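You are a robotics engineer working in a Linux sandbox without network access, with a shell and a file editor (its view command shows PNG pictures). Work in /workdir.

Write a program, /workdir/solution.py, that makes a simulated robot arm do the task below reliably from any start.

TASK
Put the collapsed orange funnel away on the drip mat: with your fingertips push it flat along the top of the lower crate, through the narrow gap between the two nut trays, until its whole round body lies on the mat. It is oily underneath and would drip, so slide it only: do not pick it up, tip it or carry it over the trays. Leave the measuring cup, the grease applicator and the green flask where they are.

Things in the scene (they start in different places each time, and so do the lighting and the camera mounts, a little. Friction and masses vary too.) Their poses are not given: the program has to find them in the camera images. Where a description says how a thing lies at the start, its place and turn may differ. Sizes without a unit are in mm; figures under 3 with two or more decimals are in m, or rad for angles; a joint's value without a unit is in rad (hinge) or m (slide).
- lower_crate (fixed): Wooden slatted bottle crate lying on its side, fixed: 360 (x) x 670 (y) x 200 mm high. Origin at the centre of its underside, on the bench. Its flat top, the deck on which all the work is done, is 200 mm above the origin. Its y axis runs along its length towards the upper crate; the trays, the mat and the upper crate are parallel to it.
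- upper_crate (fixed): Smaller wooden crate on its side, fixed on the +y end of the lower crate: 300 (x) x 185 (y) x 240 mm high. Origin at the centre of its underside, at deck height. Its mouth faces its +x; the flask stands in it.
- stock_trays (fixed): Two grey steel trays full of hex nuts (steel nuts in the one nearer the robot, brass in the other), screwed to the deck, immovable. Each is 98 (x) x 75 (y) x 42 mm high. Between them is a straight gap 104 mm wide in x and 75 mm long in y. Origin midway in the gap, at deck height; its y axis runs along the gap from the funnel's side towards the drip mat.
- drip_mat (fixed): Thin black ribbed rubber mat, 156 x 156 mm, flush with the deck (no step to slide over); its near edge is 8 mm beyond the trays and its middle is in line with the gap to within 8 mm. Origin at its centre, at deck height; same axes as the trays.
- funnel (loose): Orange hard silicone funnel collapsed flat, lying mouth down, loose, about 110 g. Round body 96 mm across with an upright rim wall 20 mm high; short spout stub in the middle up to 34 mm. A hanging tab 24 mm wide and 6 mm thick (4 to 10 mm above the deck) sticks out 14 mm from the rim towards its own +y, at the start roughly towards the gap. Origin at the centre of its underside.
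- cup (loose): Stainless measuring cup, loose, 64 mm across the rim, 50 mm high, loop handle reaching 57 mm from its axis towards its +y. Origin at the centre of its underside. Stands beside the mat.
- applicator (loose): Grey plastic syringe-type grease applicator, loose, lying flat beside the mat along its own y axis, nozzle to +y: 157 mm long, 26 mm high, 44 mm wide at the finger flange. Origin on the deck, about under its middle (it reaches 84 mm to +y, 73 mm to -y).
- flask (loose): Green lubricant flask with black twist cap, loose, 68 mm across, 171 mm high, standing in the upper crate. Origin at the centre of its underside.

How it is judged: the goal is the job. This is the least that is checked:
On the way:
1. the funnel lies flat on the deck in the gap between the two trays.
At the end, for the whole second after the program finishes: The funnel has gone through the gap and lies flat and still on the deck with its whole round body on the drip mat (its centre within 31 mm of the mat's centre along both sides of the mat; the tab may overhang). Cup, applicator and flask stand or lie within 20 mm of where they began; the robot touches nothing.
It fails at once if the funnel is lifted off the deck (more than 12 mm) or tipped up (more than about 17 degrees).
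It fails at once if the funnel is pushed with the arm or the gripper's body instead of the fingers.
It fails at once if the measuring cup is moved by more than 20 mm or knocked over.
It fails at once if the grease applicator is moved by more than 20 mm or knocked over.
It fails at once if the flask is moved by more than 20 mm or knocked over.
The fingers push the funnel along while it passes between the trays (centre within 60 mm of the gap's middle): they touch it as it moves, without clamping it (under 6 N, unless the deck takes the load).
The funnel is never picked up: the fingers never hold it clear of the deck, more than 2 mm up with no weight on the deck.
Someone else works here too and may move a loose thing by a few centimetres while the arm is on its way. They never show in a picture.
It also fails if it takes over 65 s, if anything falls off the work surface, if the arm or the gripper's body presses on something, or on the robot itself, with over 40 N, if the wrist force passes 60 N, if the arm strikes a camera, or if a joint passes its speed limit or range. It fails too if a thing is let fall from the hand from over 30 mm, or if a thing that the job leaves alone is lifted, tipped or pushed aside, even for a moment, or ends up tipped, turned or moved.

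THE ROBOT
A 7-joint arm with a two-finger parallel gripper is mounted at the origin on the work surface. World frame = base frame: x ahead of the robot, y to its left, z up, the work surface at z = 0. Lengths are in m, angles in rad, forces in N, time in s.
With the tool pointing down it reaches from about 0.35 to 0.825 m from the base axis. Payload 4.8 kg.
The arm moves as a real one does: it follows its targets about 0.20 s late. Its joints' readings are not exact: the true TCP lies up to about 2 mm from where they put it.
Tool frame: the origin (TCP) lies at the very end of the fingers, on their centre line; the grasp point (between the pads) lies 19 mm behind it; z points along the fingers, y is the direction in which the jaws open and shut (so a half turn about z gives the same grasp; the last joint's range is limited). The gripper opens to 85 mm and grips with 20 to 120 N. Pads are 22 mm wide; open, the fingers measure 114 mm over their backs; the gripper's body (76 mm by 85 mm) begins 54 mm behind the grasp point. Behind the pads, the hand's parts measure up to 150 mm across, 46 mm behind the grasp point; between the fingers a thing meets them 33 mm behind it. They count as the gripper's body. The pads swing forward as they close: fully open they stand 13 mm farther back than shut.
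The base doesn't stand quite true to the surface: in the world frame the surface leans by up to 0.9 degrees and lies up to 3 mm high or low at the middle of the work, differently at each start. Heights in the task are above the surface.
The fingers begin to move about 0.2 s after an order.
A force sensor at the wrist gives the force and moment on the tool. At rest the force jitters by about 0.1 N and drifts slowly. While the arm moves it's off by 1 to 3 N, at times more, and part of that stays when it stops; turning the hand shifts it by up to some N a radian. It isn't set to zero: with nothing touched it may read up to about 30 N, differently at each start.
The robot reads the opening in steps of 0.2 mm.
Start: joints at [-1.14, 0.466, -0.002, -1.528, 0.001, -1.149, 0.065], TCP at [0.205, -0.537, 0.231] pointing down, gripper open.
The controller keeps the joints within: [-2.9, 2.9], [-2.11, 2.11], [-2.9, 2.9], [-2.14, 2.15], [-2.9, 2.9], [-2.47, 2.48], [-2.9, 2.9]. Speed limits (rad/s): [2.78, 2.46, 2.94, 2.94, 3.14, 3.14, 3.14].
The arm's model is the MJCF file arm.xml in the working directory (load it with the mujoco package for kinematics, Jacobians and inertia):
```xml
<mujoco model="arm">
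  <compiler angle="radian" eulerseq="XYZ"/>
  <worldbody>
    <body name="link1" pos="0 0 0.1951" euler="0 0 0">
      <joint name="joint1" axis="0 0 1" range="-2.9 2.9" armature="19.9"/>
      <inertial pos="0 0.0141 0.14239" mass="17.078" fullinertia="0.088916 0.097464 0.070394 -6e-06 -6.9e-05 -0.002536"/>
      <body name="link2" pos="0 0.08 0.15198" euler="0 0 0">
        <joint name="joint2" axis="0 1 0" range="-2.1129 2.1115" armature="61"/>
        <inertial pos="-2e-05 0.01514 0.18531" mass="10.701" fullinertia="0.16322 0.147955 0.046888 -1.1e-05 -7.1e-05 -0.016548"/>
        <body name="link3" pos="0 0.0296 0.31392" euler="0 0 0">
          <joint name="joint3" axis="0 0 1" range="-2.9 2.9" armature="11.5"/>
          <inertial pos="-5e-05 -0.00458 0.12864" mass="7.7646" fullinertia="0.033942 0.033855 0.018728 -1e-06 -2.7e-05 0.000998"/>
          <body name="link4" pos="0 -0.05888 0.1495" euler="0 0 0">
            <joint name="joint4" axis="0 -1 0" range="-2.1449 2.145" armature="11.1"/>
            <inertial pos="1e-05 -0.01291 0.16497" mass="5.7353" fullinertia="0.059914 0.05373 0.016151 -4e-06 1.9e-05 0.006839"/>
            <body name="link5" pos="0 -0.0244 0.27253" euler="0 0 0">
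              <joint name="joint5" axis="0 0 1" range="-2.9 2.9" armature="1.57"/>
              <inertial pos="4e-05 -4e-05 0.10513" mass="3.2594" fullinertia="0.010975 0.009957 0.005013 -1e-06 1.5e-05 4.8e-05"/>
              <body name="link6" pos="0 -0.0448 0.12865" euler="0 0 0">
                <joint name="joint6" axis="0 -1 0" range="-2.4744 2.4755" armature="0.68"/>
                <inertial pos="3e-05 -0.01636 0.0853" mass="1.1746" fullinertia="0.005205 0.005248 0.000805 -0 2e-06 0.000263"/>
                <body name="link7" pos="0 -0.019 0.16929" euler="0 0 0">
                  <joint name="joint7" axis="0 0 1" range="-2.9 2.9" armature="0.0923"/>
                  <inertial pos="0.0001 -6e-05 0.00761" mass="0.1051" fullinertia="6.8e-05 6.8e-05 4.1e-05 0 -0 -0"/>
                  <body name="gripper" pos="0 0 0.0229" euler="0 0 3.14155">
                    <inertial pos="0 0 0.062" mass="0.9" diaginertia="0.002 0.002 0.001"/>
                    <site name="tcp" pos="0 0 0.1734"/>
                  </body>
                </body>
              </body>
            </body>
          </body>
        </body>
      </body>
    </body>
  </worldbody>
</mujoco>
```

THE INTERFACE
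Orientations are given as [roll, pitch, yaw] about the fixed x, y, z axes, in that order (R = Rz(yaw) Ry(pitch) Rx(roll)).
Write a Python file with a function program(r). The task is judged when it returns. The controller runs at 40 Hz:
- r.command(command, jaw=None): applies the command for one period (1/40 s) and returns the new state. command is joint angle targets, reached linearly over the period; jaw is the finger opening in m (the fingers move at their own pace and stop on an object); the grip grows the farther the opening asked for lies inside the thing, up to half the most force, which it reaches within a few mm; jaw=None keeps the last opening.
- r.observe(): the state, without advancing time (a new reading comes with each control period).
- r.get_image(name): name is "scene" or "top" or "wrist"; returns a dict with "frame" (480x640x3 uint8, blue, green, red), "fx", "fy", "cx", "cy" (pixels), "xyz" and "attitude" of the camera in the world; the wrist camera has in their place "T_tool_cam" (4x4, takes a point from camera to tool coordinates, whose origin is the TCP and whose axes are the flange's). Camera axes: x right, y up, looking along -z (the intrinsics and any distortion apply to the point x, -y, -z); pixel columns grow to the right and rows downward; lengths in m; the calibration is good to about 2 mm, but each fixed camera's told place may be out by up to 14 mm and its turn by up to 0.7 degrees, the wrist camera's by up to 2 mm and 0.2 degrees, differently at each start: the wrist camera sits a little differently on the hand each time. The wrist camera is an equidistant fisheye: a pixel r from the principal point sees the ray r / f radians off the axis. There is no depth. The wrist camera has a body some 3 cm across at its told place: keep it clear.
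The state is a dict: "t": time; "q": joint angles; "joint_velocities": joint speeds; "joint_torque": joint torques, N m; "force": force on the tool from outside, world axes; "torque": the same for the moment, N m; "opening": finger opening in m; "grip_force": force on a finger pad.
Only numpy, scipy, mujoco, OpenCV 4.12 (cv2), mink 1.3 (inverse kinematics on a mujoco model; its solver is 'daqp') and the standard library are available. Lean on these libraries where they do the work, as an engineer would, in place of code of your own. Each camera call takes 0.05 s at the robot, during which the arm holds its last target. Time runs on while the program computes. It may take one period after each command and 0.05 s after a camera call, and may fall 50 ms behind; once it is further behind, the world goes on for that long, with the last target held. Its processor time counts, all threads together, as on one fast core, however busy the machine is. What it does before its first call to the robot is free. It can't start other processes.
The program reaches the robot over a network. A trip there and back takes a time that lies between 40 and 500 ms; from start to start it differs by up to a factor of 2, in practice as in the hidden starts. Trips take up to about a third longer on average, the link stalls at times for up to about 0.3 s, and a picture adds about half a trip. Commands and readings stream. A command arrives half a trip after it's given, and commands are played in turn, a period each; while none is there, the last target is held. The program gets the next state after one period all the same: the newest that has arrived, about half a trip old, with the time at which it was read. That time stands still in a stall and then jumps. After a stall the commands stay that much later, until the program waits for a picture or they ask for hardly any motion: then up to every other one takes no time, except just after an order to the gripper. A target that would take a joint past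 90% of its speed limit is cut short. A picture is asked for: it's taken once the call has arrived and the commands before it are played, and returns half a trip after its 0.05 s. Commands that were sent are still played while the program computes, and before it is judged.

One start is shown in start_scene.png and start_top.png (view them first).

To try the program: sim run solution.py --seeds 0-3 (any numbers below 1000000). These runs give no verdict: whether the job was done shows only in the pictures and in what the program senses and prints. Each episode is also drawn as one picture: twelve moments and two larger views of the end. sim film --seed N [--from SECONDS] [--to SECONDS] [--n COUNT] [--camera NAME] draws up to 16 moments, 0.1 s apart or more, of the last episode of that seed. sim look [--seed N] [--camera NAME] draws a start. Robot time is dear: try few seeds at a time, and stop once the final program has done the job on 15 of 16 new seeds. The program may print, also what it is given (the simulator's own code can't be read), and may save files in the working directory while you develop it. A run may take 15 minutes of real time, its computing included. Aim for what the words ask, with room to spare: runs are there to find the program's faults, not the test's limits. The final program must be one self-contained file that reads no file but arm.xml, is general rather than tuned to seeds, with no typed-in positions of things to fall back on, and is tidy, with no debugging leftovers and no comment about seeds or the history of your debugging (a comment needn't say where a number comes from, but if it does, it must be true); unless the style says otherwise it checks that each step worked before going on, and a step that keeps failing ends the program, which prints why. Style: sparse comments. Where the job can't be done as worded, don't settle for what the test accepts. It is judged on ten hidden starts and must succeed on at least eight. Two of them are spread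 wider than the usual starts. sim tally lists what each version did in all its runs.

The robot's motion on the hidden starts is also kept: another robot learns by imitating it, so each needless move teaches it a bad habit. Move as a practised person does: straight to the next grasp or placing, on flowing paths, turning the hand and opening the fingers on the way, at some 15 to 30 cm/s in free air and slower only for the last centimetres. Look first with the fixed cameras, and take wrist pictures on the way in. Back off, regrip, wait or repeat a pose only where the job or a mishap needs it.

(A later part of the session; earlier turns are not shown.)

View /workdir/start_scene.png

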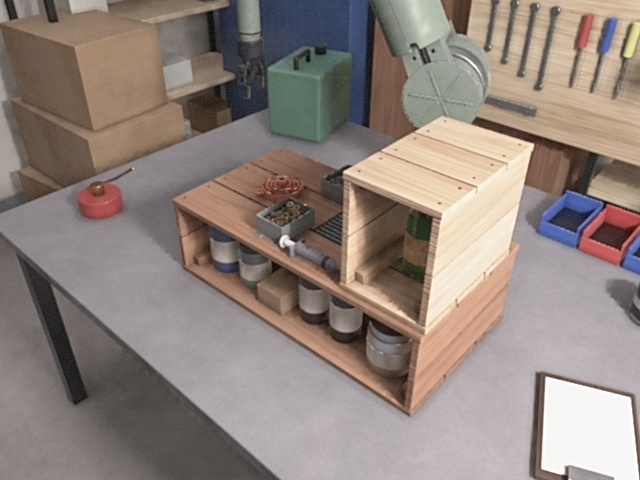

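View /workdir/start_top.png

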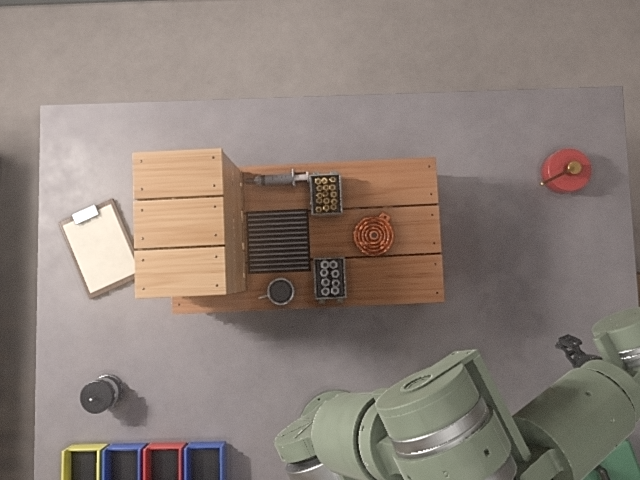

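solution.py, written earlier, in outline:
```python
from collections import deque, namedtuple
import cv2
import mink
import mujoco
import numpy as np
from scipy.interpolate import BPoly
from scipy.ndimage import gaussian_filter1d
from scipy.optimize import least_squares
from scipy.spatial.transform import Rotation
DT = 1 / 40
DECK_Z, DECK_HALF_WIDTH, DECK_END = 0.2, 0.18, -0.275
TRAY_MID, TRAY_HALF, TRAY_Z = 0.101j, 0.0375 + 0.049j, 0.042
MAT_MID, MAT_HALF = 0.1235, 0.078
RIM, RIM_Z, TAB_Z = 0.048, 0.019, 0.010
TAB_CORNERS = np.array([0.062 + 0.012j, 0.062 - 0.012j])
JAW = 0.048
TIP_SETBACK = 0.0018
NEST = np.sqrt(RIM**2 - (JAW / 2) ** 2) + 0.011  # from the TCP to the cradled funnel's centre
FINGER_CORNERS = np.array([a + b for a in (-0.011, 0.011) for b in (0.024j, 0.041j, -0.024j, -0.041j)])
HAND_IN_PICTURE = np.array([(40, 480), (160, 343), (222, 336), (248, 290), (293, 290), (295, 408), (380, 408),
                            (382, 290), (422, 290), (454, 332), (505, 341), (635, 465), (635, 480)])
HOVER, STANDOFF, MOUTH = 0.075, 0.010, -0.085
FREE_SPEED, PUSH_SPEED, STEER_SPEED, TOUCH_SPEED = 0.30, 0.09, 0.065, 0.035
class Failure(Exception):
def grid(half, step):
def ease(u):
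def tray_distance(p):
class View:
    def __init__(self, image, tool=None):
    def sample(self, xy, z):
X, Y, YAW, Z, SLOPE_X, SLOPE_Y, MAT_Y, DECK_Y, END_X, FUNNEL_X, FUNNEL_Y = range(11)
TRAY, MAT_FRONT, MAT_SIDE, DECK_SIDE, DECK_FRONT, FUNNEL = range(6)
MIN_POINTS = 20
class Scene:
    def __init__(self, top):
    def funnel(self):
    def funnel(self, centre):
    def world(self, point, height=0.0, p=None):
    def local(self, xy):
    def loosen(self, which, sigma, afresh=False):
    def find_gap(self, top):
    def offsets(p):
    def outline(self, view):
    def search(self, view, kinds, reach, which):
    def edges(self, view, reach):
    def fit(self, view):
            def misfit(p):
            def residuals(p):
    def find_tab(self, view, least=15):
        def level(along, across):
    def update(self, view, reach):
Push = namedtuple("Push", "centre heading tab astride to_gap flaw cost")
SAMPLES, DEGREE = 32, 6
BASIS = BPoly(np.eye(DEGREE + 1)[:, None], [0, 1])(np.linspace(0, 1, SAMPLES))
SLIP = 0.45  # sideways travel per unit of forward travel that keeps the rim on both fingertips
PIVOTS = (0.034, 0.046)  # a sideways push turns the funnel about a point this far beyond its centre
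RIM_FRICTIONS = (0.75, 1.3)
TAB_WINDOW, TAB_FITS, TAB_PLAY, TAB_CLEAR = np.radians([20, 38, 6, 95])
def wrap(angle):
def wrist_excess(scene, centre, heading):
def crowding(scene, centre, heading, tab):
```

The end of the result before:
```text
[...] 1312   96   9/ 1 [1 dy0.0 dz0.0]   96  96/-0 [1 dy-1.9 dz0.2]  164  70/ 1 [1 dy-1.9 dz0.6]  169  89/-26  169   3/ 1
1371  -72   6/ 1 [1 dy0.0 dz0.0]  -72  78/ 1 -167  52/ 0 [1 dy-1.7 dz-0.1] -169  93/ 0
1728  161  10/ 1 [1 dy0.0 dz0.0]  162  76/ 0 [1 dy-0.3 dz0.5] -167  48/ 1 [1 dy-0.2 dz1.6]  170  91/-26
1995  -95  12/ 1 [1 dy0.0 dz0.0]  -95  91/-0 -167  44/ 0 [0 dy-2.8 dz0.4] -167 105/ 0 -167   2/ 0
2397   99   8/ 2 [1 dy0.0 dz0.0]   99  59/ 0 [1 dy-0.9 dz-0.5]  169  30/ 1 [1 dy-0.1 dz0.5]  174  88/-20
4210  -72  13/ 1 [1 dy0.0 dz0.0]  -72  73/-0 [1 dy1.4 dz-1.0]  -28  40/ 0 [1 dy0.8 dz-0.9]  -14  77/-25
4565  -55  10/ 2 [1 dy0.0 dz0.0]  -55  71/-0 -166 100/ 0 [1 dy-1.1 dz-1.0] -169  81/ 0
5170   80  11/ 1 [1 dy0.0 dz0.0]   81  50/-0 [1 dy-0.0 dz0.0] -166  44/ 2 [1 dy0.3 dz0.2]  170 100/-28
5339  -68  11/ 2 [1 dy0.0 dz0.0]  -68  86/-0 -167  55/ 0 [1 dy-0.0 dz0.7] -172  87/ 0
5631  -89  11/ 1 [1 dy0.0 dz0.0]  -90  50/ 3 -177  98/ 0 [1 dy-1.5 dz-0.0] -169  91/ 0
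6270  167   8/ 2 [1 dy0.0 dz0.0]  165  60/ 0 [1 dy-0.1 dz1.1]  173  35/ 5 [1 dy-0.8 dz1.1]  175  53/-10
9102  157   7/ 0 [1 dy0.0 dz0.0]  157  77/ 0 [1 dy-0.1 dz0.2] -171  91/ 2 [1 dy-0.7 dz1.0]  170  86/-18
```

```bash
cd /workdir; sim run dev/wrap.py --seeds 27,100-106 | grep -v -e printed -e drawn; sim tally
```

```text
seed 27: ran (11.77 s)
  peaks (forces smoothed over 0.04 s; joint_speed as a share of its limit): {'wrist_N': 0.84, 'joint_speed': 0.44}
    top gap [ 477. -164.] 87 funnel (-141+22j) 179
     spot t=2.8 (-143.5+21.4j) 178 (64, 51) astride gap True flaw 0.0 cost 12 head0 0
     steer t=5.2 (-86.4+5.3j) 178   flip 0 h 4.8..7.0 rmin 0.54
     lined_up t=5.7 (-89+3.6j) 177 (54, 45) 
     delivered t=10.4 (126.2-2.9j) 177 (64, 107)  mat_y -5.3
    OK saved 1198
seed 100: ran (12.77 s)
  peaks (forces smoothed over 0.04 s; joint_speed as a share of its limit): {'wrist_N': 0.78, 'joint_speed': 0.24}
    top gap [ 625. -151.] 82 funnel (-144-6j) 131
     spot t=3.1 (-146.4-7.8j) 131 (64, 65) astride gap True flaw 0.2 cost 59 head0 -43
     steer t=6.5 (-88.3-17.3j) 178   flip 0 h 4.3..7.3 rmin 0.65
     lined_up t=6.7 (-89.2-18.9j) 173 (51, 40) 
     delivered t=11.4 (121.4-0.6j) 173 (64, 102)  mat_y -1.7
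    OK saved 1380
seed 101: ran (12.83 s)
  peaks (forces smoothed over 0.04 s; joint_speed as a share of its limit): {'wrist_N': 1.0, 'joint_speed': 0.31}
    top gap [561. -48.] 92 funnel (-183-25j) -23
     spot t=3.2 (-183.9-25.7j) -23 (64, 59) friction gap True flaw 0.0 cost 48 head0 -13
     steer t=6.2 (-87.4-6.2j) -13   flip 0 h 6.9..9.7 rmin 0.60
     lined_up t=6.6 (-88.1-7.8j) -13 (53, 45) 
     delivered t=11.5 (121.2+1.3j) -13 (64, 106)  mat_y 0.9
    OK saved 0912
seed 102: ran (19.23 s)
  peaks (forces smoothed over 0.04 s; joint_speed as a share of its limit): {'wrist_N': 0.78, 'joint_speed': 0.7}
    top gap [481.  52.] 87 funnel (-99+6j) -132
     spot t=3.3 (-99.4+6.5j) -132 (51, 122) friction gap False flaw 0.0 cost 0 head0 -132
     steer t=6.7 (-178.9-35.7j) -132   flip 0 h 8.2..0.0 rmin 0.41
     spot t=9.7 (-179.2-35.1j) -136 (64, 54) astride gap True flaw 0.0 cost 28 head0 38
     steer t=12.8 (-87.9-8.3j) -169   flip 0 h 4.7..7.1 rmin 0.49
     lined_up t=13.3 (-86.3-7.9j) -167 (53, 39) 
     delivered t=17.9 (121.5-0.5j) -167 (64, 106)  mat_y -3.1
    OK saved 3354
seed 103: ran (13.41 s, 0.05 s of it while the program computed)
  peaks (forces smoothed over 0.04 s; joint_speed as a share of its limit): {'wrist_N': 0.67, 'joint_speed': 0.49}
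    top gap [ 469. -131.] 96 funnel (-178+95j) 11
     spot t=3.0 (-178.1+95.4j) 11 (64, 36) friction gap True flaw 0.7 cost 108 head0 -10
     steer t=6.7 (-85.5+16.8j) 11   flip 0 h 8.2..0.0 rmin 0.53
     lined_up t=7.3 (-87.2+16.6j) 10 (54, 31) 
     delivered t=12.1 (120.7-0.5j) 10 (63, 94)  mat_y 1.5
    OK saved 9437
seed 104: ran (12.68 s)
  peaks (forces smoothed over 0.04 s; joint_speed as a share of its limit): {'wrist_N': 0.7, 'joint_speed': 0.36}
    top gap [528.  -5.] 84 funnel (-157-3j) -133
     spot t=3.5 (-157.8-4.3j) -133 (63, 84) astride gap True flaw 0.1 cost 32 head0 41
     steer t=6.5 (-86.8+10.5j) -173   flip 0 h 5.5..7.2 rmin 0.54
     lined_up t=6.8 (-87.8+11.2j) -169 (53, 43) 
     delivered t=11.4 (120.8-1.7j) -169 (64, 105)  mat_y -4.0
    OK saved 3322
seed 105: ran (12.79 s)
  peaks (forces smoothed over 0.04 s; joint_speed as a share of its limit): {'wrist_N': 0.68, 'joint_speed': 0.24}
    top gap [591.  -8.] 90 funnel (-123+87j) 144
     spot t=3.1 (-124.3+86.3j) 145 (64, 29) astride gap True flaw 0.2 cost 35 head0 -29
     steer t=6.0 (-85.5+26.2j) 157   flip 0 h 5.3..7.4 rmin 0.50
     lined_up t=6.3 (-85+24.8j) 155 (52, 25) 
     delivered t=11.5 (121.6-0.2j) 155 (62, 108)  mat_y 5.0
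    OK saved 1346
seed 106: ran (15.82 s, 0.12 s of it while the program computed)
  peaks (forces smoothed over 0.04 s; joint_speed as a share of its limit): {'wrist_N': 1.04, 'joint_speed': 0.21}
    top gap [598. -31.] 89 funnel (-113-14j) -76
     spot t=3.7 (-115.4-15.7j) -75 (61, 119) astride gap True flaw 0.4 cost 189 head0 99
     steer t=9.3 (-92.4+16.6j) -176   flip 1 h 5.9..7.2 rmin 0.59
     lined_up t=9.5 (-92.4+16.6j) -174 (61, 119) 
     delivered t=14.5 (120.9-4j) -174 (41, 158)  mat_y -7.3
    OK saved 3012
8 run
version 1, dev/grab.py: 4 runs, on seeds 0-3; peak wrist force 0 N, highest fall 0 mm, largest shift of a thing to be left alone 0 mm
version 2, dev/e1.py: 2 runs, on seeds 4,8; peak wrist force 20 N, highest fall 0 mm, largest shift of a thing to be left alone 0 mm
version 3, dev/e2.py: 2 runs, on seeds 5-6; peak wrist force 1 N, highest fall 0 mm, largest shift of a thing to be left alone 0 mm
version 4, dev/wrap.py: 7 runs, on seeds 5,8,16,20,23; peak wrist force 54 N, highest fall 0 mm, largest shift of a thing to be left alone 0 mm
version 5, dev/e3.py: 4 runs, on seeds 1,17,20,25; peak wrist force 1 N, highest fall 0 mm, largest shift of a thing to be left alone 0 mm
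version 6, dev/wrap.py: 20 runs, on seeds 1,6-7,9,11,13-14,18,23,25-27,100-106; peak wrist force 1 N, highest fall 0 mm, largest shift of a thing to be left alone 0 mm
The program as it stands hasn't run.
```

```bash
cd /workdir; cat > dev/t13.py <<'E'
import sys,pickle,glob; sys.path[:0]=['.','dev']
from solution import *
ims=[]
for f in sorted(glob.glob('dev/run_*.pkl')):
    D=pickle.load(open(f,'rb')); top=View(D['top']); s=Scene(top); g=(.09-grid(.12+.2j,.0014).T)
    def rect(v):
        o=[]
        for c in range(3): v.red=v.image['frame'][...,c].astype(np.float32); o.append(np.nan_to_num(v.sample(*s.world(g,.03))))
        return np.dstack(o).astype(np.uint8)
    a=rect(top); s.p=D['ev'][-1][1]; b=rect(View(*D['views'][2 if f[8:12] in('0158','0598','1312','1995') else -1][:2])); ims.append(np.vstack([a,b,0*a[:4]]))
ims+=[0*ims[0]]*(-len(ims)%6)
cv2.imwrite('dev/a.png',np.vstack([np.hstack(ims[i:i+6]) for i in range(0,len(ims),6)]))
E
python dev/t13.py
```

View /workdir/dev/a.png

```bash
cd /workdir; cat solution.py
```

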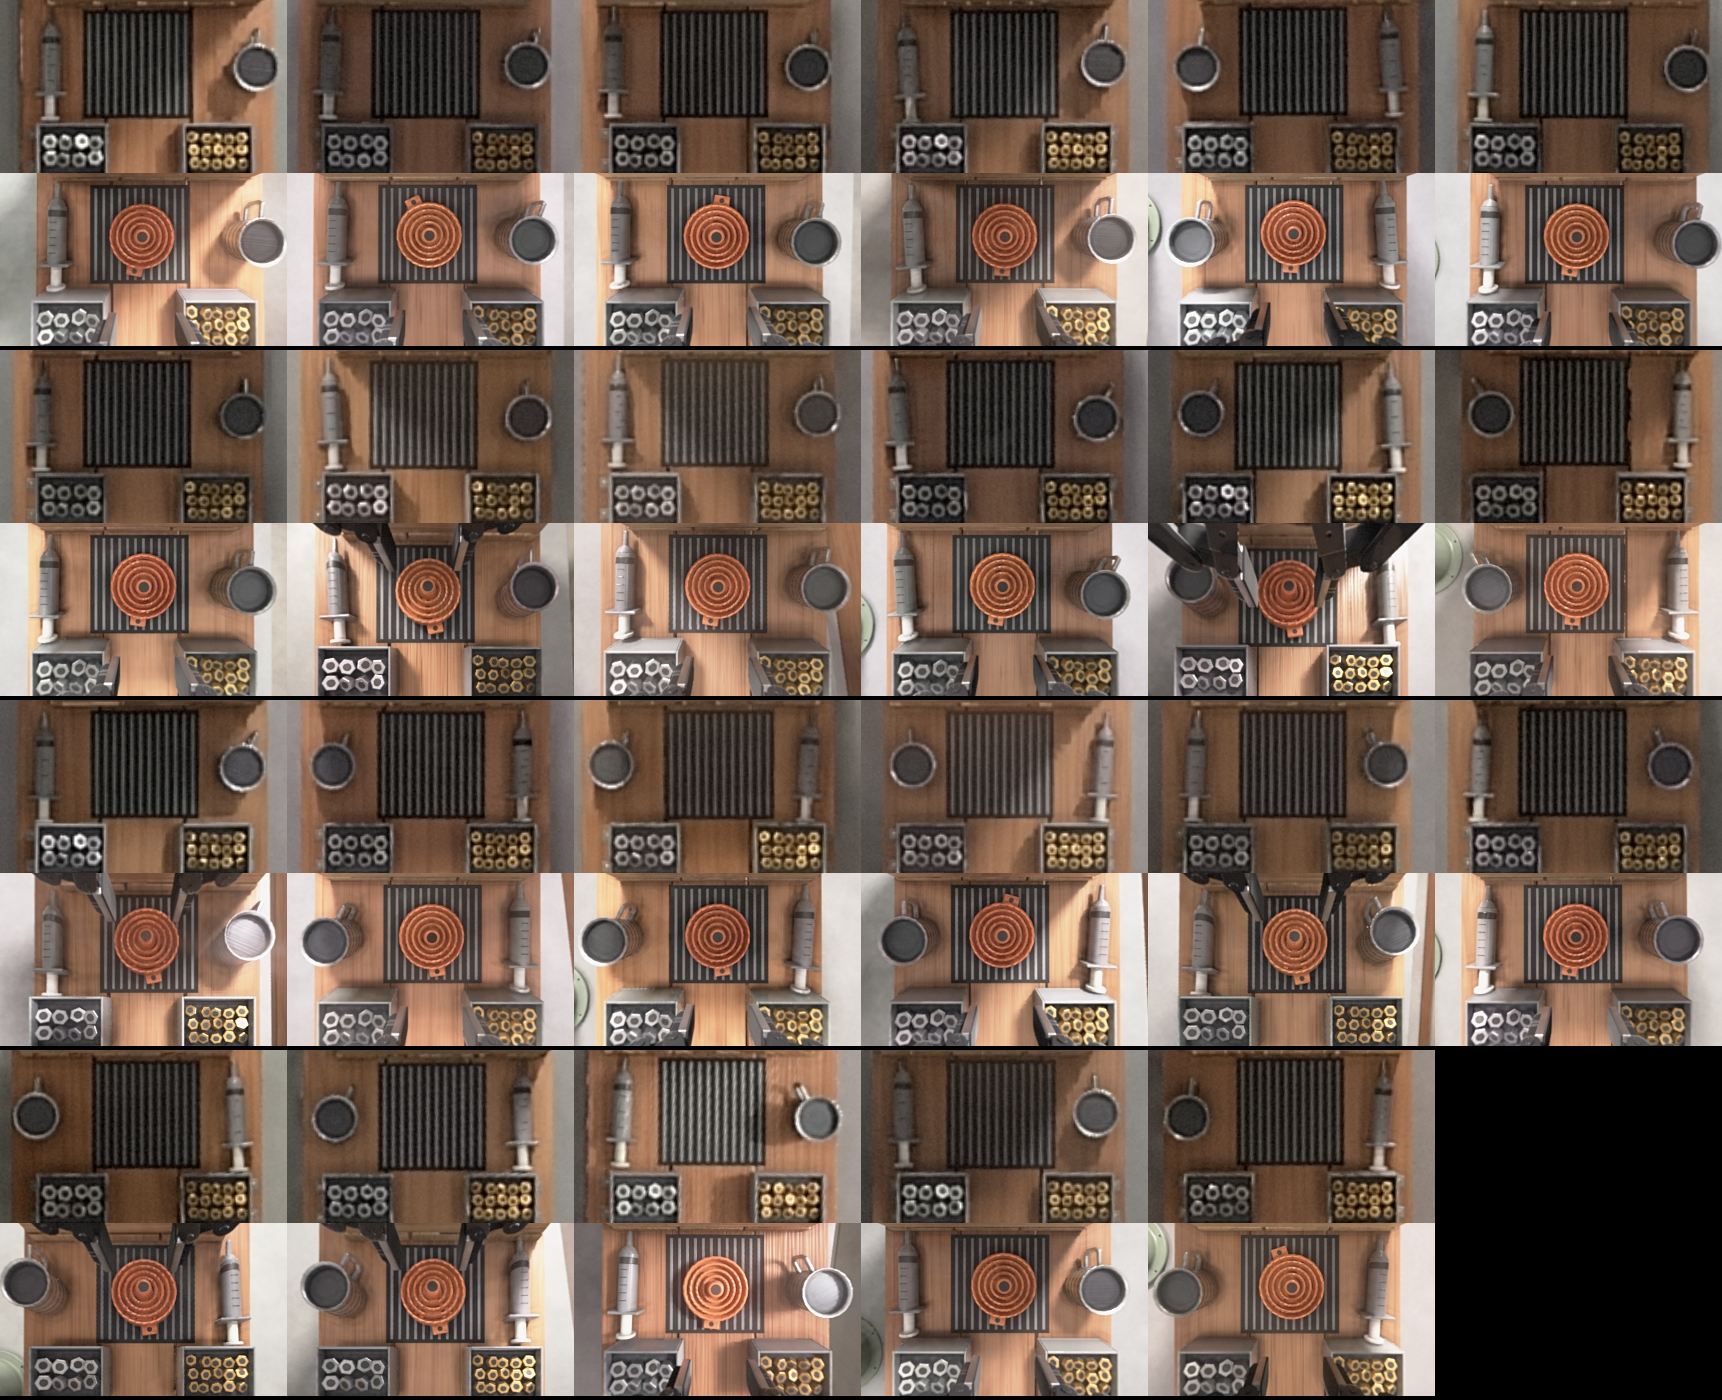

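```text
"""Slide the funnel through the gap between the nut trays onto the drip mat.

The half-open fingertips cradle the rim and steer the funnel like a wheelbarrow, so that it
reaches the gap with its tab ahead or astern: with the tab abeam it is wider than the gap.

Planar points are complex numbers. The deck frame has its origin in the middle of the gap,
its real axis towards the mat and its imaginary axis to the left.
"""
from collections import deque, namedtuple

import cv2
import mink
import mujoco
import numpy as np
from scipy.interpolate import BPoly
from scipy.ndimage import gaussian_filter1d
from scipy.optimize import least_squares
from scipy.spatial.transform import Rotation

cv2.setNumThreads(1)

DT = 1 / 40
DECK_Z, DECK_HALF_WIDTH, DECK_END = 0.2, 0.18, -0.275
TRAY_MID, TRAY_HALF, TRAY_Z = 0.101j, 0.0375 + 0.049j, 0.042
MAT_MID, MAT_HALF = 0.1235, 0.078
RIM, RIM_Z, TAB_Z = 0.048, 0.019, 0.010
TAB_CORNERS = np.array([0.062 + 0.012j, 0.062 - 0.012j])

JAW = 0.048
TIP_SETBACK = 0.0018
NEST = np.sqrt(RIM**2 - (JAW / 2) ** 2) + 0.011  # from the TCP to the cradled funnel's centre
FINGER_CORNERS = np.array([a + b for a in (-0.011, 0.011) for b in (0.024j, 0.041j, -0.024j, -0.041j)])
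HAND_IN_PICTURE = np.array([(40, 480), (160, 343), (222, 336), (248, 290), (293, 290), (295, 408), (380, 408),
                            (382, 290), (422, 290), (454, 332), (505, 341), (635, 465), (635, 480)])

HOVER, STANDOFF, MOUTH = 0.075, 0.010, -0.085
FREE_SPEED, PUSH_SPEED, STEER_SPEED, TOUCH_SPEED = 0.30, 0.09, 0.065, 0.035


class Failure(Exception):
    pass


def grid(half, step):
    nx, ny = round(half.real / step), round(half.imag / step)
    return step * (np.arange(-nx, nx + 1) + 1j * np.arange(-ny, ny + 1)[:, None])


def ease(u):
    u = np.clip(u, 0, 1)
    return u * u * (3 - 2 * u)


def tray_distance(p):
    a = np.abs(p.real) - TRAY_HALF.real
    b = np.abs(np.abs(p.imag) - TRAY_MID.imag) - TRAY_HALF.imag
    return np.hypot(np.maximum(a, 0), np.maximum(b, 0)) + np.minimum(np.maximum(a, b), 0)


# Seeing

class View:
    """A picture as red minus green: high on the funnel, middling on wood, nil on trays, mat and bench."""

    def __init__(self, image, tool=None):
        self.image, self.fisheye = image, tool is not None
        self.red = image["frame"][..., 2].astype(np.float32) - image["frame"][..., 1]
        if self.fisheye:
            pose = tool @ image["T_tool_cam"]
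            self.rot, self.pos = pose[:3, :3], pose[:3, 3]
            self.red[cv2.fillPoly(np.zeros(self.red.shape, np.uint8), [HAND_IN_PICTURE], 1) > 0] = np.nan
        else:
            self.rot, self.pos = Rotation.from_euler("xyz", image["attitude"]).as_matrix(), np.array(image["xyz"])
        self.xy, self.z = complex(*self.pos[:2]), self.pos[2]

    def sample(self, xy, z):
        """Values at a 2-D array of world points, NaN where unseen."""
        p = (np.stack(np.broadcast_arrays(xy.real, xy.imag, z), -1) - self.pos) @ self.rot
        x, y, depth = p[..., 0], -p[..., 1], -p[..., 2]
        r = np.hypot(x, y) + 1e-9
        k = np.arctan2(r, depth) / r if self.fisheye else 1 / depth
        u = np.float32(x * k * self.image["fx"] + self.image["cx"])
        v = np.float32(y * k * self.image["fy"] + self.image["cy"])
        return cv2.remap(self.red, u, v, cv2.INTER_LINEAR, borderValue=np.nan)


X, Y, YAW, Z, SLOPE_X, SLOPE_Y, MAT_Y, DECK_Y, END_X, FUNNEL_X, FUNNEL_Y = range(11)
TRAY, MAT_FRONT, MAT_SIDE, DECK_SIDE, DECK_FRONT, FUNNEL = range(6)
MIN_POINTS = 20


class Scene:
    """The deck and the funnel on it, fitted to the edges in each picture, with a running covariance."""

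    def __init__(self, top):
        self.p = np.zeros(11)
        self.p[[Z, END_X]] = DECK_Z, DECK_END
        self.cov = np.diag([0.01, 0.01, 0.03, 0.01, 0.005, 0.005, 0.006, 0.03, 0.02, 0.01, 0.01]) ** 2
        self.tab = None
        self.find_gap(top)
        self.search(top, [DECK_SIDE], 0.05j, [END_X, DECK_Y])
        self.search(top, [DECK_FRONT], 0.04 + 0j, [END_X, DECK_Y])
        self.p[FUNNEL_X] = -0.16
        self.search(top, [FUNNEL], 0.12 + 0.16j, [FUNNEL_X, FUNNEL_Y])
        if self.fit(top)[0] < MIN_POINTS:
            raise Failure("the top camera does not show the funnel")
        self.find_tab(top, least=-np.inf)
        self.p[[Z, SLOPE_X, SLOPE_Y]] = DECK_Z, 0, 0
        self.loosen([X, Y, YAW, Z, SLOPE_X, SLOPE_Y], [0.02, 0.02, 0.01, 0.004, 0.008, 0.008], afresh=True)
        self.registered = False

    @property
    def funnel(self):
        return complex(*self.p[[FUNNEL_X, FUNNEL_Y]])

    @funnel.setter
    def funnel(self, centre):
        self.p[[FUNNEL_X, FUNNEL_Y]] = centre.real, centre.imag

    def world(self, point, height=0.0, p=None):
        p = self.p if p is None else p
        return (complex(p[X], p[Y]) + point * np.exp(1j * p[YAW]),
                p[Z] + p[SLOPE_X] * point.real + p[SLOPE_Y] * point.imag + height)

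    def local(self, xy):
        return (xy - complex(self.p[X], self.p[Y])) * np.exp(-1j * self.p[YAW])

    def loosen(self, which, sigma, afresh=False):
        if afresh:
            self.cov[which, :] = self.cov[:, which] = 0
        self.cov[which, which] += np.square(sigma)

    def find_gap(self, top):
        area, patch = 0.55 + grid(0.44 + 0.52j, 0.006), grid(0.23 + 0.23j, 0.006)
        wood = np.clip(np.nan_to_num(top.sample(area, DECK_Z + 0.02)), 0, 30)
        best, half = 0, len(patch) // 2
        for yaw in np.radians(np.arange(57, 124, 3)):
            q = patch * np.exp(-1j * yaw)
            dull = (tray_distance(q) < 0) | ((np.abs(q.real - MAT_MID) < MAT_HALF) & (np.abs(q.imag) < MAT_HALF))
            bare = ~dull & (np.abs(q.real) < 0.2) & (np.abs(q.imag) < 0.15)
            template = np.float32(bare / bare.sum() - dull / dull.sum())
            _, score, _, (i, j) = cv2.minMaxLoc(cv2.matchTemplate(wood, template, cv2.TM_CCORR))
            if score > best:
                best, origin = score, area[j + half, i + half]
                self.p[[X, Y, YAW]] = origin.real, origin.imag, yaw
        if best < 8:
            raise Failure("the top camera does not show the trays and the mat")

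    @staticmethod
    def offsets(p):
        return np.array([0, 0, 1j * p[MAT_Y], 1j * p[DECK_Y], p[END_X], complex(p[FUNNEL_X], p[FUNNEL_Y])])

    def outline(self, view):
        """Visible outline points: their kinds, places, heights and normals towards the duller side."""
        eye, u = self.local(view.xy), np.linspace(-1, 1, 20)
        ring = np.exp(2j * np.pi * np.arange(72) / 72)
        parts = [(FUNNEL, (RIM - 0.0003) * ring, ring), (MAT_FRONT, MAT_MID - MAT_HALF + 0.06j * u, 1),
                 (DECK_FRONT, 0.14j * u, -1)]
        for side in (1, -1):
            mid, (length, width) = side * TRAY_MID, (TRAY_HALF.real, TRAY_HALF.imag)
            parts += [(TRAY, mid - length + 0.85j * width * u, 1), (TRAY, mid + length + 0.85j * width * u, -1),
                      (TRAY, mid - 1j * side * width + 0.85 * length * u, 1j * side),
                      (MAT_SIDE, MAT_MID - 0.02 + 0.05 * u + 1j * side * MAT_HALF, -1j * side),
                      (DECK_SIDE, -0.16 + 0.09 * u + 1j * side * DECK_HALF_WIDTH, 1j * side)]
        kind, base, normal = (np.concatenate(a) for a in zip(*(np.broadcast_arrays(*part) for part in parts)))
        point = base + self.offsets(self.p)[kind]
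        beyond = ((eye - point) / normal).real
        height = np.select([(kind == TRAY) & (beyond > 0), kind == FUNNEL], [TRAY_Z, RIM_Z], 0.0)
        rise = np.linspace(0, TRAY_Z, 8)[:, None]
        ray = point + (eye - point) * np.maximum(rise - height, 0) / (view.z - self.p[Z] - height)
        hidden = (kind != TRAY) & (tray_distance(ray) < 0.003).any(0)
        hidden |= (kind != FUNNEL) & (np.abs(ray[:5] - self.funnel) < RIM + 0.008).any(0)
        hidden |= np.isin(kind, [DECK_SIDE, DECK_FRONT, FUNNEL]) & (beyond > 0.015) & view.fisheye
        if self.tab is not None:
            hidden |= (kind == FUNNEL) & (np.abs(np.angle(normal * np.exp(-1j * self.tab))) < 0.35)
        return kind[~hidden], base[~hidden], height[~hidden], normal[~hidden]

    def search(self, view, kinds, reach, which):
        """Shift the given parts to where their outlines show the most contrast."""
        kind, base, height, normal = self.outline(view)
        pick = np.flatnonzero(np.isin(kind, kinds))[::2]
        shifts = grid(reach, 0.004).reshape(-1, 1)
        point = base[pick] + self.offsets(self.p)[kind[pick]] + shifts
        bright, dull = (view.sample(*self.world(point + d * normal[pick], height[pick])) for d in (-0.0035, 0.0035))
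        shift = shifts[np.argmax(np.nansum(np.clip(bright - dull, -35, 35), 1)), 0]
        if X in which:
            shift *= np.exp(1j * self.p[YAW])
        self.p[which] += shift.real, shift.imag

    def edges(self, view, reach):
        """The outline points whose edge shows within reach, with where it shows."""
        kind, base, height, normal = self.outline(view)
        point, d = base + self.offsets(self.p)[kind], np.linspace(-reach, reach, 41)
        profile = view.sample(*self.world(point[:, None] + normal[:, None] * d, height[:, None]))
        whole = np.isfinite(profile).all(1)
        fall = -gaussian_filter1d(np.nan_to_num(profile), 3, axis=1, order=1, mode="nearest")
        peak = fall.argmax(1)
        weight = np.maximum(fall - 0.7 * fall.max(1, keepdims=True), 0) * (np.abs(np.arange(41) - peak[:, None]) < 8)
        contrast = profile[:, :12].mean(1) - profile[:, -12:].mean(1)
        found = whole & (contrast > 7) & (np.abs(peak - 20) < 16)
        seen = point[found] + normal[found] * (weight[found] @ d) / weight[found].sum(1)
        return kind[found], base[found], height[found], normal[found], *self.world(seen, height[found])

    def fit(self, view):
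        """Refine everything on one picture; returns how many rim points and fixed points agree."""
        prior, root = self.p.copy(), np.linalg.cholesky(np.linalg.inv(self.cov)).T
        pixel = (view.z - DECK_Z) / view.image["fx"]
        for reach, spread in ((0.006, 6), (0.004, 3), (0.003, 1.5)):
            kind, base, height, normal, seen, seen_z = self.edges(view, reach + 2 * pixel)

            def misfit(p):
                xy, z = self.world(base + self.offsets(p)[kind], height, p)
                hit = view.xy + (seen - view.xy) * (view.z - z) / (view.z - seen_z)
                return ((hit - xy) / (normal * np.exp(1j * p[YAW]))).real / pixel

            def residuals(p):
                return np.r_[spread * np.arctan(misfit(p) / spread) / 2, root @ (p - prior)]

            result = least_squares(residuals, self.p, x_scale=0.001, max_nfev=8, ftol=1e-3)
            self.p = result.x
        self.cov = np.linalg.inv(result.jac.T @ result.jac)
        good = np.abs(misfit(self.p)) < 2 + 0.001 / pixel
        return (good & (kind == FUNNEL)).sum(), (good & (kind != FUNNEL)).sum()

    def find_tab(self, view, least=15):
        turn = np.exp(1j * np.radians(np.arange(360)))[:, None]

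        def level(along, across):
            points = np.add.outer(along, 1j * np.array(across)).ravel()
            values = view.sample(*self.world(self.funnel + turn * points, TAB_Z))
            return np.ma.masked_invalid(values).mean(1).filled(np.nan)

        along = [0.0555, 0.0575, 0.0595]
        flap = np.fmin(level(along, [0.006, 0.008, 0.010]), level(along, [-0.006, -0.008, -0.010]))
        beside = np.fmax(level(along, [0.015, 0.017]), level(along, [-0.015, -0.017]))
        floor = 0.45 * np.nanmedian(np.r_[level([0.036, 0.040], [0]), 0])
        hole = np.clip(1 - level([0.0555, 0.057], [-0.0015, 0.0015]) / np.maximum(flap, 1), 0, 1)
        score = gaussian_filter1d(np.nan_to_num((flap - np.maximum(beside, floor)) * (1 + 3 * hole)), 2, mode="wrap")
        if score.max() < least:
            return False
        self.tab = np.angle(turn[score.argmax(), 0])
        return True

    def update(self, view, reach):
        """Take in a wrist picture, seeking the funnel within reach of where it is expected."""
        if not self.registered:
            self.search(view, [TRAY, MAT_FRONT, MAT_SIDE, DECK_SIDE, DECK_FRONT], 0.04 + 0.04j, [X, Y])
        self.loosen([X, Y, YAW, Z], [0.001, 0.001, 0.002, 0.0005])
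        self.loosen([FUNNEL_X, FUNNEL_Y], 0.005, afresh=True)
        expected = self.funnel
        self.search(view, [FUNNEL], reach * (1 + 1j), [FUNNEL_X, FUNNEL_Y])
        rim_points, fixed_points = self.fit(view)
        self.registered = self.registered or fixed_points >= MIN_POINTS
        if rim_points < MIN_POINTS:
            self.funnel = expected
        return rim_points >= MIN_POINTS and self.registered


# Planning

Push = namedtuple("Push", "centre heading tab astride to_gap flaw cost")

SAMPLES, DEGREE = 32, 6
BASIS = BPoly(np.eye(DEGREE + 1)[:, None], [0, 1])(np.linspace(0, 1, SAMPLES))
SLIP = 0.45  # sideways travel per unit of forward travel that keeps the rim on both fingertips
PIVOTS = (0.034, 0.046)  # a sideways push turns the funnel about a point this far beyond its centre
RIM_FRICTIONS = (0.75, 1.3)
TAB_WINDOW, TAB_FITS, TAB_PLAY, TAB_CLEAR = np.radians([20, 38, 6, 95])


def wrap(angle):
    return np.angle(np.exp(1j * angle))


def wrist_excess(scene, centre, heading):
    """By how much the last joint would leave its range with the camera leading."""
    hand = scene.world(centre - NEST * np.exp(1j * heading))[0]
    return scene.p[YAW] + heading - np.angle(hand) - 2.86


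def crowding(scene, centre, heading, tab):
    """By how much funnel, tab and fingers come too near the trays or the deck's edges."""
    ahead = np.exp(1j * heading)[..., None]
    fingers = centre[..., None] + ahead * (FINGER_CORNERS - NEST)
    corners = centre[..., None] + np.exp(1j * tab)[..., None] * TAB_CORNERS
    start, middle = scene.funnel, scene.p[DECK_Y]
    rim_room = min(np.interp(start.real, [-0.1, MOUTH], [0.0065, 0.003]), tray_distance(start) - RIM)
    return [RIM + rim_room - tray_distance(centre), 0.006 - tray_distance(fingers).min(-1),
            0.004 - tray_distance(corners).min(-1), min(DECK_END + 0.04, start.real - 0.005) - centre.real,
            np.abs(centre.imag - middle) - max(DECK_HALF_WIDTH - RIM, abs(start.imag - middle) + 0.005)]


def plan_steering(scene, astride, swing=0.0):
    """A curve of funnel centres and hand headings that ends on the gap's axis.

    Astride the tab the fingers turn the funnel by it; otherwise only by friction on the rim.
    """
    start, astern = scene.funnel, wrap(scene.tab + np.pi)
    end = np.clip(start.real + 0.03, -0.055, MAT_MID)
    first = astern - np.clip(astern, -TAB_PLAY, TAB_PLAY) if astride else 0.8 * scene.tab
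    camera_leads = not astride or first < -1.1
    u = np.linspace(0, 1, DEGREE + 1)
    headings = first * np.maximum(1 - 1.5 * u, 0) - swing * np.sign(start.imag) * (np.abs(u - 0.6) < 0.2)
    lever = PIVOTS[0] * np.exp(1j * headings)
    centres = (start + lever[0]) * (1 - u) + (end + lever[-1]) * u - lever
    guess = np.stack([centres.real, centres.imag * (u < 0.8), headings])
    free = np.zeros(guess.shape, bool)
    free[0, 1:-1] = free[1:, 1:-2] = True
    free[2, 0] = not astride
    scale = np.array([0.01, 0.01, 0.2])[np.nonzero(free)[0]]

    def evaluate(batch):
        control = np.tile(guess, (len(batch), 1, 1))
        control[:, free] = batch * scale
        x, y, heading = np.moveaxis(control @ BASIS.T, 1, 0)
        centre, turn = x + 1j * y, np.diff(heading)
        move = np.diff(centre) * np.exp(-1j * (heading[:, 1:] - turn / 2))
        excess, tabs = [], []
        for pivot, friction in zip(PIVOTS, RIM_FRICTIONS):
            most = friction * np.maximum(move.real, 1e-6) / pivot
            spin = turn if astride else most * np.tanh(turn / most)
            tabs.append(scene.tab + np.cumsum(np.pad(spin, ((0, 0), (1, 0))), 1))
            excess.append(4 * (np.abs(move.imag + pivot * spin) - SLIP * move.real))
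        tab = np.mean(tabs, 0)
        excess += crowding(scene, centre, heading, tab)
        if not astride:
            excess += [0.04 * (np.abs(tab[:, -1:]) - TAB_WINDOW), 0.04 * (np.abs(tab - heading) - TAB_CLEAR)]
        if camera_leads:
            excess.append(0.1 * (wrist_excess(scene, centre, heading) + 0.03))
        hand = centre - NEST * np.exp(1j * heading)
        steps = np.hstack([np.diff(hand.real), np.diff(hand.imag), 0.04 * turn])
        bends = np.hstack([np.diff(a, 2) for a in (hand.real, hand.imag, 0.06 * heading)])
        return np.maximum(np.hstack(excess), 0), np.hstack([0.3 * steps, 2 * bends]), centre, heading, tab

    def residuals(batch):
        excess, effort = evaluate(batch)[:2]
        return 1e3 * np.hstack([3 * excess, effort])

    def jacobian(v):
        rows = residuals(np.vstack([v, v + 1e-4 * np.eye(len(v))]))
        return (rows[1:] - rows[0]).T / 1e-4

    result = least_squares(lambda v: residuals(v[None])[0], guess[free] / scale, jacobian, ftol=1e-3, max_nfev=40)
    excess, _, centre, heading, tab = (a[0] for a in evaluate(result.x[None]))
    doubt = 1 if astride else 2
    return Push(centre, heading, tab, astride, True, doubt * excess.max(), doubt * result.cost)


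def plan_shift(scene):
    """A straight push to a place with more room to steer from, if there is one."""
    astern, tab = wrap(scene.tab + np.pi), np.array(scene.tab)
    roomy = -0.175 + 0.04j * np.sin(tab) * (1 if abs(tab) > 1.0 else -1)
    options = np.r_[wrap(tab + np.linspace(-TAB_CLEAR, TAB_CLEAR, 17)), astern]
    heading, slip, length = (a.ravel() for a in np.meshgrid(options, [-0.35, 0, 0.35], np.arange(0.03, 0.17, 0.015)))
    travel = (length * np.exp(1j * (heading + slip)))[:, None] * np.linspace(0, 1, 12)
    centre = scene.funnel + travel
    landing = crowding(scene, scene.funnel - STANDOFF * np.exp(1j * heading), heading, tab)[1]
    flaw = np.maximum(np.max(crowding(scene, centre, heading[:, None], tab), (0, 2)), landing)
    remaining = np.where(flaw < 0.002, np.abs(centre[:, -1] - roomy), np.inf)
    best = np.argmin(remaining + 0.002 * np.abs(heading))
    if remaining[best] > abs(scene.funnel - roomy) - 0.015:
        return None
    return Push(centre[best], np.full(12, heading[best]), np.full(12, tab), heading[best] == astern, False, 0, 0)


def tip_height(push, centre):
    """Low enough to catch the tab while it turns the funnel, otherwise half-way up the rim."""
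    low = 0.006 if push.astride and push.to_gap else 0.009
    return low + (0.009 - low) * ease((centre.real - MOUTH) / 0.06)


def choose_push(scene):
    pushes = []
    if abs(scene.tab) < 1.9:
        pushes.append(plan_steering(scene, astride=False))
    for swing in (0, 1.0):
        if all(push.flaw > 0.001 or push.cost > 100 for push in pushes):
            pushes.append(plan_steering(scene, True, swing))
    best = min(pushes, key=lambda push: (push.flaw > 0.001, push.cost))
    if best.flaw > 0.001:
        best = plan_shift(scene) or min(pushes, key=lambda push: push.flaw)
    return best


# Moving

class Arm:
    """Streams poses (x, y, z, yaw) of the hand, fingers down."""

    # Servo model fitted to logged moves: the joint errors that friction and acceleration cause,
    # and an integrator that soaks them up only while all joints are slow.
    FRICTION = np.array([0.0037, 0.0042, 0, 0.006, 0, 0.0042, 0])
    INERTIA = np.array([0.0043, 0.0096, 0, 0.0033, 0, 0.0006, 0])
    SOAK_RATE, SOAK_BELOW = 4.4, 0.3

    def __init__(self, robot, model):
        self.robot, self.state = robot, robot.observe()
        self.target, self.measured = mink.Configuration(model, self.state["q"]), mink.Configuration(model)
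        self.reach = mink.FrameTask("tcp", "site", position_cost=1.0, orientation_cost=0.3)
        self.posture = mink.PostureTask(model, cost=[0, 0, 0.008, 0, 0.008, 0, 0])
        self.posture.set_target(np.zeros(7))
        self.limits = [mink.ConfigurationLimit(model, min_distance_from_limits=0.035)]
        self.speed, self.direction, self.soaked = np.zeros((3, 7))
        self.stale = 0
        tool = self.tool()
        self.pose = np.r_[tool[:3, 3], np.arctan2(tool[1, 0], tool[0, 0])]

    def tool(self, ago=0.0):
        self.measured.update(self.state["q"] - ago * self.state["joint_velocities"])
        return self.measured.get_transform_frame_to_world("tcp", "site").as_matrix()

    def step(self, pose):
        before = self.target.q.copy()
        down = mink.SO3.from_rpy_radians(np.pi, 0.0, pose[3])
        self.reach.set_target(mink.SE3.from_rotation_and_translation(down, pose[:3]))
        for _ in range(2):
            change = mink.solve_ik(self.target, [self.reach, self.posture], 1.0, "daqp", 1e-6, limits=self.limits)
            self.target.integrate_inplace(change, 1.0)
        lead = self.servo_lead((self.target.q - before) / DT)
        state = self.robot.command(self.target.q + lead, JAW)
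        self.stale = self.stale + 1 if state["t"] == self.state["t"] else 0
        self.state, self.pose = state, np.array(pose)

    def servo_lead(self, speed):
        acceleration, self.speed = np.clip((speed - self.speed) / DT, -2, 2), speed
        self.direction = np.clip(self.direction + speed * DT / 0.0002, -1, 1)
        lead = self.FRICTION * self.direction + self.INERTIA * acceleration - self.soaked
        if np.abs(speed).max() < self.SOAK_BELOW or self.stale > 2:  # a stalled link halts the arm
            self.soaked += self.SOAK_RATE * DT * lead
        return lead

    def follow(self, poses, speed, guarded=False):
        """Run through the poses from rest to rest; false if a guarded move met something firm."""
        speed = np.broadcast_to(speed, len(poses))
        poses, speed = np.vstack([self.pose, poses]), np.r_[0, speed[:-1], 0]
        change = np.diff(poses, axis=0)
        pace = np.maximum(speed[1:], speed[:-1])
        length = np.hypot(np.linalg.norm(change[:, :3], axis=1), change[:, 3] * pace / 2.2) + 1e-9
        for i in range(1, len(speed)):
            speed[i] = min(speed[i], np.sqrt(speed[i - 1] ** 2 + 1.2 * length[i - 1]))
        for i in range(len(speed) - 2, -1, -1):
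            speed[i] = min(speed[i], np.sqrt(speed[i + 1] ** 2 + 1.2 * length[i]))
        times = np.r_[0, np.cumsum(2 * length / (speed[1:] + speed[:-1]))]
        ticks = np.arange(-4 * DT, times[-1] + 5 * DT, DT)
        stream = gaussian_filter1d([np.interp(ticks, times, a) for a in poses.T], 3, mode="nearest").T
        recent, lift = deque([self.state["force"]] * 30, 30), 0.0
        for pose in [*stream, poses[-1]]:
            self.step(pose + [0, 0, lift, 0])
            recent.append(self.state["force"])
            load = recent[-1] - recent[0]
            if guarded and np.linalg.norm(load) > 20:
                self.step(np.r_[self.tool(ago=0.15)[:3, 3], pose[3]])
                return False
            if guarded and load[2] > 5:
                lift = min(lift + 0.0002, 0.004)
        return True

    def look(self):
        """A wrist picture, taken as soon as the hand has nearly stopped."""
        for _ in range(30):
            drift = self.tool() - self.tool(ago=0.1)
            if np.linalg.norm(drift[:3, 3]) < 0.002 and np.abs(drift[:3, :3]).max() < 0.012:
                break
            self.step(self.pose)
        image = self.robot.get_image("wrist")
        self.state = self.robot.observe()
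        return View(image, self.tool(ago=0.08))


class Job:
    def __init__(self, robot, model):
        self.arm = Arm(robot, model)
        self.scene = Scene(View(robot.get_image("top")))
        self.flip = 0.0  # half a turn when the camera has to trail the fingers

    def poses(self, centre, heading, height, standoff=0.0):
        """Hand poses that cradle a funnel at each centre, with the fingertips this high above the deck."""
        xy, z = self.scene.world(centre - (NEST + standoff) * np.exp(1j * heading), height - TIP_SETBACK)
        return np.stack(np.broadcast_arrays(xy.real, xy.imag, z, self.scene.p[YAW] + heading - self.flip), -1)

    def cradle(self):
        """Where a funnel cradled in the fingers lies now, and the hand's heading."""
        x, y, _, yaw = self.arm.pose
        heading = yaw + self.flip - self.scene.p[YAW]
        return self.scene.local(complex(x, y)) + NEST * np.exp(1j * heading), heading

    def face(self, push):
        self.flip = np.pi if wrist_excess(self.scene, push.centre, push.heading).max() > 0 else 0.0

    def way_up(self, height, forward=0.0):
        """Poses and speeds that ease off the rim and rise."""
        start, u = self.arm.pose, np.linspace(0, 1, 25)[1:]
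        shift = np.exp(1j * (start[3] + self.flip)) * (forward * ease((u - 0.7) / 0.3) - 0.012 * ease(u / 0.5))
        rise = (self.scene.p[Z] + height - start[2]) * u**3
        return start + np.c_[shift.real, shift.imag, rise, 0 * u], np.interp(u, [0.3, 0.7], [0.06, 0.2])

    def fly_over(self, push, height, from_deck):
        poses, speed = self.way_up(0.055) if from_deck else (np.zeros((0, 4)), [])
        start = poses[-1] if from_deck else self.arm.pose
        self.face(push)
        standoff = -0.095 if self.flip else STANDOFF  # a trailing camera has to come over the funnel
        goal = self.poses(push.centre[0], push.heading[0], height, standoff)
        u = np.linspace(0, 1, 60)[1:]
        flight = start + np.outer(u, goal - start)
        flight[:, 2] += 0.56 * np.linalg.norm((goal - start)[:2]) * u * (1 - u)
        self.arm.follow(np.vstack([poses, flight]), np.r_[speed, np.full(len(u), FREE_SPEED)])

    def spot(self, from_deck):
        """Come over the place where the next push begins and plan it from a close view."""
        for attempt in range(3):
            self.fly_over(choose_push(self.scene), HOVER + 0.04 * attempt, from_deck and attempt == 0)
            view = self.arm.look()
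            if self.scene.update(view, 0.07 + 0.03 * attempt) and self.scene.find_tab(view):
                return choose_push(self.scene)
        raise Failure("the wrist camera does not find the funnel and its tab")

    def slide(self, poses, speed):
        done = self.arm.follow(poses, speed, guarded=True)
        self.scene.funnel = self.cradle()[0]
        return done

    def steer(self, push, last):
        """Come down behind the funnel and push it along the curve up to its point `last`."""
        self.face(push)
        height, u = tip_height(push, push.centre), np.linspace(0, 1, 40)[1:]
        descent = self.poses(push.centre[0], push.heading[0], height[0], STANDOFF * (1 - ease((u - 0.75) / 0.25)))
        away = self.arm.pose - descent[0]
        descent += np.outer(1 - ease(u / 0.45), away * [1, 1, 0, 1])
        descent[:, 2] += away[2] * np.interp(u, [0, 0.4, 0.7, 0.8, 0.9], [1, 0.65, 0.1, 0.02, 0])
        curve = self.poses(push.centre, push.heading, height)[1:last + 1]
        speed = np.r_[np.interp(u, [0.35, 0.75], [0.18, TOUCH_SPEED]),
                      np.minimum(TOUCH_SPEED + 0.008 * np.arange(last), STEER_SPEED)]
        self.scene.tab = wrap(push.tab[last])
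        return self.slide(np.vstack([descent, curve]), speed)

    def lined_up(self):
        """Whether the funnel lies in the fingers and its tab will clear the trays."""
        view = self.arm.look()
        seen = self.flip > 0 or self.scene.update(view, 0.02)  # a trailing camera sees only the tab
        centre, heading = self.cradle()
        return (seen and self.scene.find_tab(view) and abs(self.scene.funnel - centre) < 0.008
                and abs(np.sin(self.scene.tab - heading)) < np.sin(TAB_FITS))

    def push_through(self, push, last):
        drift = self.cradle()[0] - push.centre[last]
        curve = push.centre[last:] + drift * ease(np.linspace(1, 0, SAMPLES - last))
        run = np.linspace(push.centre[-1].real, MAT_MID, 40)[1:]
        centre = np.r_[curve, run + 0.5j * self.scene.p[MAT_Y] * ease((run - 0.09) / (MAT_MID - 0.09))]
        poses = self.poses(centre, np.r_[push.heading[last:], 0 * run], tip_height(push, centre))
        return self.slide(poses, np.interp(centre.real, [-0.04, 0.0], [STEER_SPEED, PUSH_SPEED]))

    def delivered(self):
        """Lift the hand clear and see whether the whole rim lies on the mat."""
        self.arm.follow(*self.way_up(0.11, forward=0.05 if self.flip else 0.0))
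        seen = self.scene.update(self.arm.look(), 0.04)
        miss = self.scene.funnel - complex(MAT_MID, self.scene.p[MAT_Y])
        return seen and max(abs(miss.real), abs(miss.imag)) < MAT_HALF - RIM - 0.005

    def run(self):
        from_deck = False
        for _ in range(4):
            push = self.spot(from_deck)
            if push.flaw > 0.004:
                raise Failure("there is no room to line the funnel up with the gap")
            from_deck = True
            if not push.to_gap:
                self.steer(push, len(push.centre) - 1)
                continue
            last = max(np.flatnonzero(push.centre.real < MOUTH), default=0)
            if self.steer(push, last) and self.lined_up() and self.push_through(push, last):
                if self.delivered():
                    return
                from_deck = False
        self.arm.follow(*self.way_up(0.11))
        raise Failure("the funnel did not reach the mat in four pushes")


def program(r):
    model = mujoco.MjModel.from_xml_path("arm.xml")
    try:
        Job(r, model).run()
        print("The funnel is on the mat.")
    except Failure as why:
        print(f"Stopped: {why}.")
```

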